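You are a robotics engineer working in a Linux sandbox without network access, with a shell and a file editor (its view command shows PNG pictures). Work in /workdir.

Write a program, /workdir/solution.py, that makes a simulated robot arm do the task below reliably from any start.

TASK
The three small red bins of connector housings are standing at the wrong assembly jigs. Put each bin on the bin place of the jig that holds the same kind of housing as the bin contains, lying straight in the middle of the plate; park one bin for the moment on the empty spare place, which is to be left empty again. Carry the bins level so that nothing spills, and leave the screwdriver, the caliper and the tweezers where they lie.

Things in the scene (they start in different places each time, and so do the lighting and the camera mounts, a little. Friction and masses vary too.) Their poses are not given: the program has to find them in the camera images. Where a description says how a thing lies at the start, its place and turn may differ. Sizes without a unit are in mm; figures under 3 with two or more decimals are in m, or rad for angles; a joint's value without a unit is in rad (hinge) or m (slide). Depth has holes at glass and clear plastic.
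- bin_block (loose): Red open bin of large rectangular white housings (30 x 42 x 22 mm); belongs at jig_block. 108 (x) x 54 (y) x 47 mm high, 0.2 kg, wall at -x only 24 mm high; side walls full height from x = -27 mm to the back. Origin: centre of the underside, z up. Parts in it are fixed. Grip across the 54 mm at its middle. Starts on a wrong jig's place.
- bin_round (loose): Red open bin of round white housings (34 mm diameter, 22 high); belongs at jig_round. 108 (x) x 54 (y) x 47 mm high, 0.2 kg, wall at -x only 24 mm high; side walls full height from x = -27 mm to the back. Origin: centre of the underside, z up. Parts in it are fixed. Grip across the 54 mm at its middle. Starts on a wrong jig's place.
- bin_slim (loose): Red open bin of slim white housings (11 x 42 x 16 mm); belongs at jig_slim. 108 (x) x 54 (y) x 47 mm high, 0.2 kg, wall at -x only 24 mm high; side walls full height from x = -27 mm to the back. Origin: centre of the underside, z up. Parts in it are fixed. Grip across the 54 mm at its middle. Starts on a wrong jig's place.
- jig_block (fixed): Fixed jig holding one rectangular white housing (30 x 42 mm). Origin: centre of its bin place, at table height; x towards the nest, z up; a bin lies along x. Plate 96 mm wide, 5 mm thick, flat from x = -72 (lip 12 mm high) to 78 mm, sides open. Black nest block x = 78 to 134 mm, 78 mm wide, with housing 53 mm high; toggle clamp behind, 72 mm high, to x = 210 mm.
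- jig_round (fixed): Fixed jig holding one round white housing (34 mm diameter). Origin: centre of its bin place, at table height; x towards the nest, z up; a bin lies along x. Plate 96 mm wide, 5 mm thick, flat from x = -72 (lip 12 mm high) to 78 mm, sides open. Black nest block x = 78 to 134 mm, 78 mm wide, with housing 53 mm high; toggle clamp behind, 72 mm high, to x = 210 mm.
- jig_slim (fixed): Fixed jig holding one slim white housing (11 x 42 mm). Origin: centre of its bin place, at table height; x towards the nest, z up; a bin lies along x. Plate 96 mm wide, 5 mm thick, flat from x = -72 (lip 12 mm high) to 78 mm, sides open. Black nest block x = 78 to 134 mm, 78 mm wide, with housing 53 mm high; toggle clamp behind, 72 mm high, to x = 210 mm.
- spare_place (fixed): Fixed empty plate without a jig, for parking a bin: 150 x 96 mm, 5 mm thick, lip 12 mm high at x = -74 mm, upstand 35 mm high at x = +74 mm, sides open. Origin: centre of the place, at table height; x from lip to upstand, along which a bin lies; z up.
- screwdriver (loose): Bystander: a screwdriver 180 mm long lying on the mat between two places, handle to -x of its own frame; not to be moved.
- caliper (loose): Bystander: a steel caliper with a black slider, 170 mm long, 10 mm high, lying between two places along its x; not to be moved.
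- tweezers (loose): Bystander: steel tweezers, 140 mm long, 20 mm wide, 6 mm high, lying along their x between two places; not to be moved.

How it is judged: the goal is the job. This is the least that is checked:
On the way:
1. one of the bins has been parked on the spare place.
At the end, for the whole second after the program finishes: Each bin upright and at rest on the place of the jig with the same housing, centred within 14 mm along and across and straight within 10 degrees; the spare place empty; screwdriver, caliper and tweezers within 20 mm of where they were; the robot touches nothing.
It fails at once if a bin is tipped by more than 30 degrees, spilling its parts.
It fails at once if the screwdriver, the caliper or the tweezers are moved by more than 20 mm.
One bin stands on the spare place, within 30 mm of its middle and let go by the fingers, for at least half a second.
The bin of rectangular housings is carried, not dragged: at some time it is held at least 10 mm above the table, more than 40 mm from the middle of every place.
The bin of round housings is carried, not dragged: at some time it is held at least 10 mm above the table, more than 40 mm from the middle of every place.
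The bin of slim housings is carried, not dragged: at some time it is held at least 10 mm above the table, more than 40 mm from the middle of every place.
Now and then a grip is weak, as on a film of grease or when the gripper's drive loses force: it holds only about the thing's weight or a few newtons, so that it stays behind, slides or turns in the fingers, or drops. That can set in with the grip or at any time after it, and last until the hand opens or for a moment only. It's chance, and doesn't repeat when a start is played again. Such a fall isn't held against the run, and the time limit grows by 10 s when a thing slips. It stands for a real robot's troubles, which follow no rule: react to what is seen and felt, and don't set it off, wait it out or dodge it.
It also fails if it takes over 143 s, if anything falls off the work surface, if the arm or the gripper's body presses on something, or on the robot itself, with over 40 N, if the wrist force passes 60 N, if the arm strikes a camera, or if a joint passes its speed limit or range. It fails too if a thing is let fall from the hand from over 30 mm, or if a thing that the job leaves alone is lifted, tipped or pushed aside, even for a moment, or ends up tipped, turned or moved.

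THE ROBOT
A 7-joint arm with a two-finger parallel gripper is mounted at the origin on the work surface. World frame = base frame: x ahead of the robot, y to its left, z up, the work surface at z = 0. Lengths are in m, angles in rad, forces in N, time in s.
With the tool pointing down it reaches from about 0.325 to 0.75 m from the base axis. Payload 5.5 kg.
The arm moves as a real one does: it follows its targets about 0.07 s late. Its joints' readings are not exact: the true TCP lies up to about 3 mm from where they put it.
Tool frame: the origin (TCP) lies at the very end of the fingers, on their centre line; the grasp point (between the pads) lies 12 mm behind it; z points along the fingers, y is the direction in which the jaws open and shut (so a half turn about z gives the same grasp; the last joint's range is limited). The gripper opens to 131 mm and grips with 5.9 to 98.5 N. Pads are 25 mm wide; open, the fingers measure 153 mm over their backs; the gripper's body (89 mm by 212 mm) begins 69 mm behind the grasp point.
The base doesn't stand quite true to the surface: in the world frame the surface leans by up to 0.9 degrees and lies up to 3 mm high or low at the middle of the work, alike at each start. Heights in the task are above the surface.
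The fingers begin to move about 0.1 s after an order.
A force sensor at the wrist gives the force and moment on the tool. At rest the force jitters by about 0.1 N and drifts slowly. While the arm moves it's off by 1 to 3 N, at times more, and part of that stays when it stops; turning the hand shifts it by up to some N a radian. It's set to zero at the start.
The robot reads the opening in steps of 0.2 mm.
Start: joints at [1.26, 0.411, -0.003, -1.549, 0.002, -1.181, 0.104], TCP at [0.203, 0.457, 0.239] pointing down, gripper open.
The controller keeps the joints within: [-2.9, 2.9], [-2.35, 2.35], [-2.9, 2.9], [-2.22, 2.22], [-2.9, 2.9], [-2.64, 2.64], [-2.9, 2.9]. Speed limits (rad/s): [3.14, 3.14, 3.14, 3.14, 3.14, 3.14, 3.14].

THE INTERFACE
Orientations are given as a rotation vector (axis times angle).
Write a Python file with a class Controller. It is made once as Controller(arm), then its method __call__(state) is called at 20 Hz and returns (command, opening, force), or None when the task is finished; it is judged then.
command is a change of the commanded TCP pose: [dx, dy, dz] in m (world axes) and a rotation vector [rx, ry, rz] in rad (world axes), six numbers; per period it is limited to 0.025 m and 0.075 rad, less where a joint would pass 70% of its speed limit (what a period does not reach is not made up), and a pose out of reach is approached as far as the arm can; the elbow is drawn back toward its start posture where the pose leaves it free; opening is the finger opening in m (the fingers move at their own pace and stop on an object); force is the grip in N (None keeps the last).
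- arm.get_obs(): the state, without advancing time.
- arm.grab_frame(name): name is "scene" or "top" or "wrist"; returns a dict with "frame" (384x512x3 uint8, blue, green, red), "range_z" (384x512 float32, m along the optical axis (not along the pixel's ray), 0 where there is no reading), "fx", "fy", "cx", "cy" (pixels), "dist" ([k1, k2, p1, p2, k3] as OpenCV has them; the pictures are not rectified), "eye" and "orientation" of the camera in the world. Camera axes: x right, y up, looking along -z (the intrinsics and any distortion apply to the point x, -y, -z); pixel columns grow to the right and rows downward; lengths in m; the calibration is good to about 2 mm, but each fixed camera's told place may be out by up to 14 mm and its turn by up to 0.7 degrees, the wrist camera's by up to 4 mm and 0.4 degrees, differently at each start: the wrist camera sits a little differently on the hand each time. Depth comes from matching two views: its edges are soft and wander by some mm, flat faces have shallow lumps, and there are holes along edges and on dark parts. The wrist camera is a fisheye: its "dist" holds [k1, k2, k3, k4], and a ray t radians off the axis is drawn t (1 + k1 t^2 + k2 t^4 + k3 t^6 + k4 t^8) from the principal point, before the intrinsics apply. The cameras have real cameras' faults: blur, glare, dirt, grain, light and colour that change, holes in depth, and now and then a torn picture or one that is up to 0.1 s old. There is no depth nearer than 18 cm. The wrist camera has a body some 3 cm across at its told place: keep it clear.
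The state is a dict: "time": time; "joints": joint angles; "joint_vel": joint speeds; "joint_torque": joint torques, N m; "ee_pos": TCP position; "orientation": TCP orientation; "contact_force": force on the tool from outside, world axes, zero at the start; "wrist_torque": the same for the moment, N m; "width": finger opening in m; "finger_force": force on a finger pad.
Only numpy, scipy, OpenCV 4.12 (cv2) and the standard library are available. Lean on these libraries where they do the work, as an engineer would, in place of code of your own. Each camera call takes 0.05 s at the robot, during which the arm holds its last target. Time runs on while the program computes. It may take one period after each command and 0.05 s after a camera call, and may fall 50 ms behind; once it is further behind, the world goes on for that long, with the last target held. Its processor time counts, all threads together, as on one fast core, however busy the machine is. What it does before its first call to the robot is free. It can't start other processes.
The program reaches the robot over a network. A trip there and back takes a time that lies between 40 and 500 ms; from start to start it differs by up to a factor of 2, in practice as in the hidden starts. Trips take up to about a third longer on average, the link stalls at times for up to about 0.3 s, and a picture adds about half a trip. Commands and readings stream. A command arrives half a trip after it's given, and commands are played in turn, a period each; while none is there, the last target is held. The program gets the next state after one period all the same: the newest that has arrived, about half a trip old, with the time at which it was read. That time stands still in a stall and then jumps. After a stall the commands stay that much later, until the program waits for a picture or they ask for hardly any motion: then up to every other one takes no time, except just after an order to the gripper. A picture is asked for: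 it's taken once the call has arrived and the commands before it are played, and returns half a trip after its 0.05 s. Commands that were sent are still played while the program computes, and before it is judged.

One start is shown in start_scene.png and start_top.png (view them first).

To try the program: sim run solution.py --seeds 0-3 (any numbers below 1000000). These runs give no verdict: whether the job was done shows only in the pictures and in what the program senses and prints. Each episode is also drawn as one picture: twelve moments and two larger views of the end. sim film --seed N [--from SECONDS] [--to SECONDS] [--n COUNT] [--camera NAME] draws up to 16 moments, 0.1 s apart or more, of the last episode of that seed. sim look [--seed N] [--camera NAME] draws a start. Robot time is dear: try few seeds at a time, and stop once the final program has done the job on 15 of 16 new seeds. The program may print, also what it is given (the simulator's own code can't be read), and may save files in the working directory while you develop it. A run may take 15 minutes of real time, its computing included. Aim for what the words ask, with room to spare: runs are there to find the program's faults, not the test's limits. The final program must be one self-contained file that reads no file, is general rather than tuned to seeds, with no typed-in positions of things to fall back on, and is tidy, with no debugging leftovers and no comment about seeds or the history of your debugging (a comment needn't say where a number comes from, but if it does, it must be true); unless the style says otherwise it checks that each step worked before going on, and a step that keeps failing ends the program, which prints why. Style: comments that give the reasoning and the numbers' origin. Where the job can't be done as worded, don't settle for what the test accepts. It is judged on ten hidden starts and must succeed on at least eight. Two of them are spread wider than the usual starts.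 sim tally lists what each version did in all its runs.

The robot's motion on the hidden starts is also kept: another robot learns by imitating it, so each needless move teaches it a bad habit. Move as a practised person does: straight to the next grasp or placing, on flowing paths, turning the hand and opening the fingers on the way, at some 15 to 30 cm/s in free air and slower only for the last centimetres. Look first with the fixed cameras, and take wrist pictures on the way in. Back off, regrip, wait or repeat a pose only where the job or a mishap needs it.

View /workdir/start_scene.png

View /workdir/start_top.png

```bash
cd /workdir; ls -la; sim --help; sim run --help; sim look --help; sim film --help; nproc; python3 -c "import cv2,scipy,numpy;print(cv2.__version__,scipy.__version__,numpy.__version__)"; python3 -c "import matplotlib"
```

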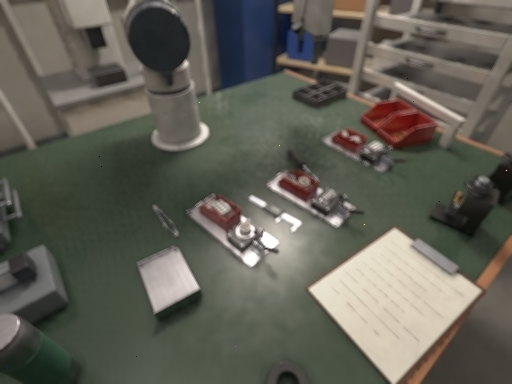

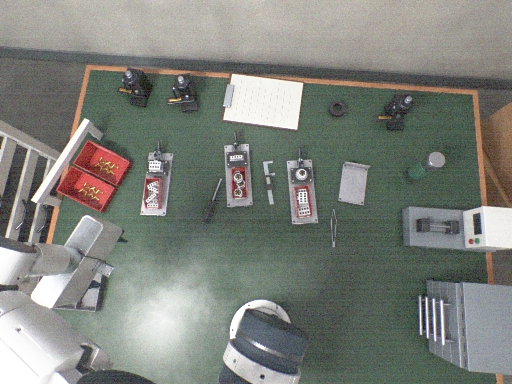

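```text
total 600
drwxr-xr-x  3 agent agent   4096 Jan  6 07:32 .
drwxr-xr-x 23 root  root    4096 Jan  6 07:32 ..
drwxr-xr-x  2 agent agent   4096 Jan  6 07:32 pics
-rw-r--r--  1 agent agent 205285 Jan  1  1970 start_scene.png
-rw-r--r--  1 agent agent 390240 Jan  1  1970 start_top.png
usage: sim [-h] {run,look,film,tally} ...

positional arguments:
  {run,look,film,tally}

options:
  -h, --help            show this help message and exit
usage: sim run [-h] [--seeds SEEDS] [--film] program

positional arguments:
  program

options:
  -h, --help     show this help message and exit
  --seeds SEEDS
  --film
usage: sim look [-h] [--seed SEED] [--camera CAMERA]

options:
  -h, --help       show this help message and exit
  --seed SEED
  --camera CAMERA
usage: sim film [-h] [--seed SEED] [--from START] [--to STOP] [--n N]
                [--camera CAMERA]

options:
  -h, --help       show this help message and exit
  --seed SEED
  --from START
  --to STOP
  --n N
  --camera CAMERA
4
4.12.0 1.16.1 2.3.5
Traceback (most recent call last):
  File "<string>", line 1, in <module>
    import matplotlib
ModuleNotFoundError: No module named 'matplotlib'
```

```bash
cd /workdir; mkdir -p d; cat > cap.py <<'E'
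import numpy as np, pickle, time, os
class Controller:
    def __init__(s, arm):
        s.arm=arm; s.n=0
    def __call__(s, st):
        if s.n==0:
            out={'st':st}
            print(st)
            for c in ['top','scene','wrist','top','scene']:
                t=s.arm.get_obs()['time']
                f=s.arm.grab_frame(c); out.setdefault(c,[]).append(f)
                print(c,t,s.arm.get_obs()['time'],{k:v for k,v in f.items() if k not in('frame','range_z')})
            k=len(os.listdir('d'))
            pickle.dump(out,open('d/c%d_%d.pkl'%(k,os.getpid()),'wb'))
        s.n+=1
        if s.n>2: return None
        return np.zeros(6),0.13,None
E
sim run cap.py --seeds 0-3; ls d pics
```

```text
seed 0: ran (2.21 s)
  peaks (forces smoothed over 0.04 s; joint_speed as a share of its limit): {'wrist_N': 0.13, 'joint_speed': 0.0}
  printed:
    {'time': 0.0, 'joints': array([ 1.25964355,  0.4114805 , -0.00218856, -1.55585592,  0.00273834,
           -1.18108296,  0.10390068]), 'joint_vel': array([-0.00096332, -0.00119637, -0.00087705,  0.00043345,  0.0004215 ,
            0.0007476 ,  0.00013305]), 'joint_torque': array([-2.41181662e-01, -8.30458603e+01, -4.73044620e+00,  2.20155960e+01,
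           -1.89768200e+00, -1.63717111e-02,  3.98890193e-02]), 'ee_pos': array([0.20125782, 0.45392479, 0.23612716]), 'orientation': array([ 2.63156694,  1.71039604, -0.00995714]), 'contact_force': array([0., 0., 0.]), 'wrist_torque': array([-0.00227828, -0.00147368, -0.00342689]), 'finger_force': 0.0, 'width': 0.131098}
    top 0.0 0.1167 {'fx': 313.32, 'fy': 312.92800000000005, 'cx': 261.556, 'cy': 193.364, 'dist': array([-0.05285,  0.06207,  0.00023,  0.00036, -0.02104]), 'eye': array([0.23686539, 0.0257481 , 1.1563855 ]), 'orientation': array([ 0.15938926, -0.17883117, -1.5937649 ])}
    scene 0.1167 0.2417 {'fx': 278.93333333333334, 'fy': 278.93333333333334, 'cx': 255.76666666666668, 'cy': 191.76666666666668, 'dist': array([0., 0., 0., 0., 0.]), 'eye': array([ 0.93057354, -0.34144439,  0.59403739]), 'orientation': array([0.75845126, 0.37416724, 0.85164027])}
    wrist 0.2417 0.45 {'fx': 335.44000000000005, 'fy': 335.20000000000005, 'cx': 255.5, 'cy': 191.5, 'dist': array([-0.012,  0.   ,  0.   ,  0.   ]), 'eye': array([0.24870654, 0.51575104, 0.41714399]), 'orientation': array([-0.2565547 ,  0.05454606, -0.41707494])}
    top 0.45 0.5917 {'fx': 313.32, 'fy': 312.92800000000005, 'cx': 261.556, 'cy': 193.364, 'dist': array([-0.05285,  0.06207,  0.00023,  0.00036, -0.02104]), 'eye': array([0.23686539, 0.0257481 , 1.1563855 ]), 'orientation': array([ 0.15938926, -0.17883117, -1.5937649 ])}
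    scene 0.5917 0.7167 {'fx': 278.93333333333334, 'fy': 278.93333333333334, 'cx': 255.76666666666668, 'cy': 191.76666666666668, 'dist': array([0., 0., 0., 0., 0.]), 'eye': array([ 0.93057354, -0.34144439,  0.59403739]), 'orientation': array([0.75845126, 0.37416724, 0.85164027])}
seed 1: ran (2.05 s)
  peaks (forces smoothed over 0.04 s; joint_speed as a share of its limit): {'wrist_N': 0.13, 'joint_speed': 0.0}
  printed:
    {'time': 0.0, 'joints': array([ 1.25964506,  0.41148188, -0.00219066, -1.55585742,  0.00273876,
           -1.18107897,  0.1038977 ]), 'joint_vel': array([-8.13793815e-04, -8.16633356e-04,  1.07378842e-03,  1.31803505e-03,
            5.49853660e-04, -2.85545935e-05,  4.25991785e-04]), 'joint_torque': array([-2.35406346e-01, -8.30028864e+01, -4.70978710e+00,  2.20667515e+01,
           -1.85940145e+00,  1.33254340e-04,  3.92161645e-02]), 'ee_pos': array([0.20125807, 0.45392505, 0.2361261 ]), 'orientation': array([ 2.6315652 ,  1.71039938, -0.00995535]), 'contact_force': array([0., 0., 0.]), 'wrist_torque': array([ 0.00338169, -0.00773716,  0.00228912]), 'finger_force': 0.0, 'width': 0.131098}
    top 0.0 0.1 {'fx': 313.32, 'fy': 312.92800000000005, 'cx': 261.556, 'cy': 193.364, 'dist': array([-0.05285,  0.06207,  0.00023,  0.00036, -0.02104]), 'eye': array([0.2094567 , 0.03951524, 1.17091358]), 'orientation': array([ 0.17494037, -0.17710255, -1.60302796])}
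    scene 0.1 0.2333 {'fx': 278.93333333333334, 'fy': 278.93333333333334, 'cx': 255.76666666666668, 'cy': 191.76666666666668, 'dist': array([0., 0., 0., 0., 0.]), 'eye': array([ 0.93685446, -0.3610702 ,  0.54823605]), 'orientation': array([0.80586715, 0.3758351 , 0.82232879])}
    wrist 0.2333 0.3583 {'fx': 335.44000000000005, 'fy': 335.20000000000005, 'cx': 255.5, 'cy': 191.5, 'dist': array([-0.012,  0.   ,  0.   ,  0.   ]), 'eye': array([0.24870166, 0.51575426, 0.41713701]), 'orientation': array([-0.25656108,  0.05454935, -0.41706975])}
    top 0.3583 0.4833 {'fx': 313.32, 'fy': 312.92800000000005, 'cx': 261.556, 'cy': 193.364, 'dist': array([-0.05285,  0.06207,  0.00023,  0.00036, -0.02104]), 'eye': array([0.2094567 , 0.03951524, 1.17091358]), 'orientation': array([ 0.17494037, -0.17710255, -1.60302796])}
    scene 0.4833 0.6 {'fx': 278.93333333333334, 'fy': 278.93333333333334, 'cx': 255.76666666666668, 'cy': 191.76666666666668, 'dist': array([0., 0., 0., 0., 0.]), 'eye': array([ 0.93685446, -0.3610702 ,  0.54823605]), 'orientation': array([0.80586715, 0.3758351 , 0.82232879])}
seed 2: ran (2.13 s)
  peaks (forces smoothed over 0.04 s; joint_speed as a share of its limit): {'wrist_N': 0.13, 'joint_speed': 0.0}
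  printed:
    {'time': 0.0, 'joints': array([ 1.25964709,  0.41148193, -0.00218969, -1.55585606,  0.00273712,
           -1.18107776,  0.1038987 ]), 'joint_vel': array([ 0.00069661, -0.00040866,  0.00058256, -0.000312  ,  0.00042363,
           -0.00055029,  0.00010991]), 'joint_torque': array([-2.41956927e-01, -8.30423315e+01, -4.77401491e+00,  2.20151273e+01,
           -1.88590886e+00, -1.34551377e-02, -6.59398335e-03]), 'ee_pos': array([0.20125766, 0.45392673, 0.23612655]), 'orientation': array([ 2.63156362,  1.71040311, -0.00995116]), 'contact_force': array([0., 0., 0.]), 'wrist_torque': array([ 0.00085167,  0.00444321, -0.00241994]), 'finger_force': 0.0, 'width': 0.131098}
    top 0.0 0.1083 {'fx': 313.32, 'fy': 312.92800000000005, 'cx': 261.556, 'cy': 193.364, 'dist': array([-0.05285,  0.06207,  0.00023,  0.00036, -0.02104]), 'eye': array([0.22789103, 0.05281411, 1.18501371]), 'orientation': array([ 0.15895438, -0.19640074, -1.66444134])}
    scene 0.1083 0.25 {'fx': 278.93333333333334, 'fy': 278.93333333333334, 'cx': 255.76666666666668, 'cy': 191.76666666666668, 'dist': array([0., 0., 0., 0., 0.]), 'eye': array([ 0.94733115, -0.32910736,  0.57173556]), 'orientation': array([0.74876698, 0.39599666, 0.86106991])}
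    wrist 0.25 0.3833 {'fx': 335.44000000000005, 'fy': 335.20000000000005, 'cx': 255.5, 'cy': 191.5, 'dist': array([-0.012,  0.   ,  0.   ,  0.   ]), 'eye': array([0.2486939 , 0.51576116, 0.41713666]), 'orientation': array([-0.25655703,  0.05455294, -0.41704983])}
    top 0.3833 0.525 {'fx': 313.32, 'fy': 312.92800000000005, 'cx': 261.556, 'cy': 193.364, 'dist': array([-0.05285,  0.06207,  0.00023,  0.00036, -0.02104]), 'eye': array([0.22789103, 0.05281411, 1.18501371]), 'orientation': array([ 0.15895438, -0.19640074, -1.66444134])}
    scene 0.525 0.6667 {'fx': 278.93333333333334, 'fy': 278.93333333333334, 'cx': 255.76666666666668, 'cy': 191.76666666666668, 'dist': array([0., 0., 0., 0., 0.]), 'eye': array([ 0.94733115, -0.32910736,  0.57173556]), 'orientation': array([0.74876698, 0.39599666, 0.86106991])}
seed 3: ran (2.06 s)
  peaks (forces smoothed over 0.04 s; joint_speed as a share of its limit): {'wrist_N': 0.13, 'joint_speed': 0.0}
  printed:
    {'time': 0.0, 'joints': array([ 1.25964563,  0.41148166, -0.0021912 , -1.55585623,  0.00274079,
           -1.18107976,  0.10389918]), 'joint_vel': array([ 1.62870480e-04, -2.06853416e-04, -2.32008277e-04, -7.39214933e-05,
           -7.17642150e-05, -1.42686224e-03, -2.34300076e-05]), 'joint_torque': array([-1.98327278e-01, -8.30239802e+01, -4.75157874e+00,  2.19758813e+01,
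           -1.88702610e+00,  1.14879576e-02,  4.81849887e-02]), 'ee_pos': array([0.20125744, 0.4539255 , 0.23612649]), 'orientation': array([ 2.63156847,  1.71039742, -0.00995625]), 'contact_force': array([0., 0., 0.]), 'wrist_torque': array([-0.00225066, -0.00312883, -0.00478453]), 'finger_force': 0.0, 'width': 0.131098}
    top 0.0 0.1 {'fx': 313.32, 'fy': 312.92800000000005, 'cx': 261.556, 'cy': 193.364, 'dist': array([-0.05285,  0.06207,  0.00023,  0.00036, -0.02104]), 'eye': array([0.23999026, 0.03650581, 1.18443825]), 'orientation': array([ 0.14040803, -0.1532786 , -1.54154382])}
    scene 0.1 0.2333 {'fx': 278.93333333333334, 'fy': 278.93333333333334, 'cx': 255.76666666666668, 'cy': 191.76666666666668, 'dist': array([0., 0., 0., 0., 0.]), 'eye': array([ 0.94915694, -0.34271821,  0.57375345]), 'orientation': array([0.75161487, 0.38634219, 0.85663969])}
    wrist 0.2333 0.3583 {'fx': 335.44000000000005, 'fy': 335.20000000000005, 'cx': 255.5, 'cy': 191.5, 'dist': array([-0.012,  0.   ,  0.   ,  0.   ]), 'eye': array([0.24870428, 0.51575421, 0.41713769]), 'orientation': array([-0.25656108,  0.05454935, -0.41706975])}
    top 0.3583 0.4833 {'fx': 313.32, 'fy': 312.92800000000005, 'cx': 261.556, 'cy': 193.364, 'dist': array([-0.05285,  0.06207,  0.00023,  0.00036, -0.02104]), 'eye': array([0.23999026, 0.03650581, 1.18443825]), 'orientation': array([ 0.14040803, -0.1532786 , -1.54154382])}
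    scene 0.4833 0.6083 {'fx': 278.93333333333334, 'fy': 278.93333333333334, 'cx': 255.76666666666668, 'cy': 191.76666666666668, 'dist': array([0., 0., 0., 0., 0.]), 'eye': array([ 0.94915694, -0.34271821,  0.57375345]), 'orientation': array([0.75161487, 0.38634219, 0.85663969])}
seed 0 drawn, picture: /workdir/pics/film_4_0.png
seed 1 drawn, picture: /workdir/pics/film_4_1.png
seed 2 drawn, picture: /workdir/pics/film_4_2.png
seed 3 drawn, picture: /workdir/pics/film_4_3.png
4 run
d:
c0_872.pkl
c1_868.pkl
c2_870.pkl
c3_869.pkl

pics:
film_4_0.png
film_4_1.png
film_4_2.png
film_4_3.png
```

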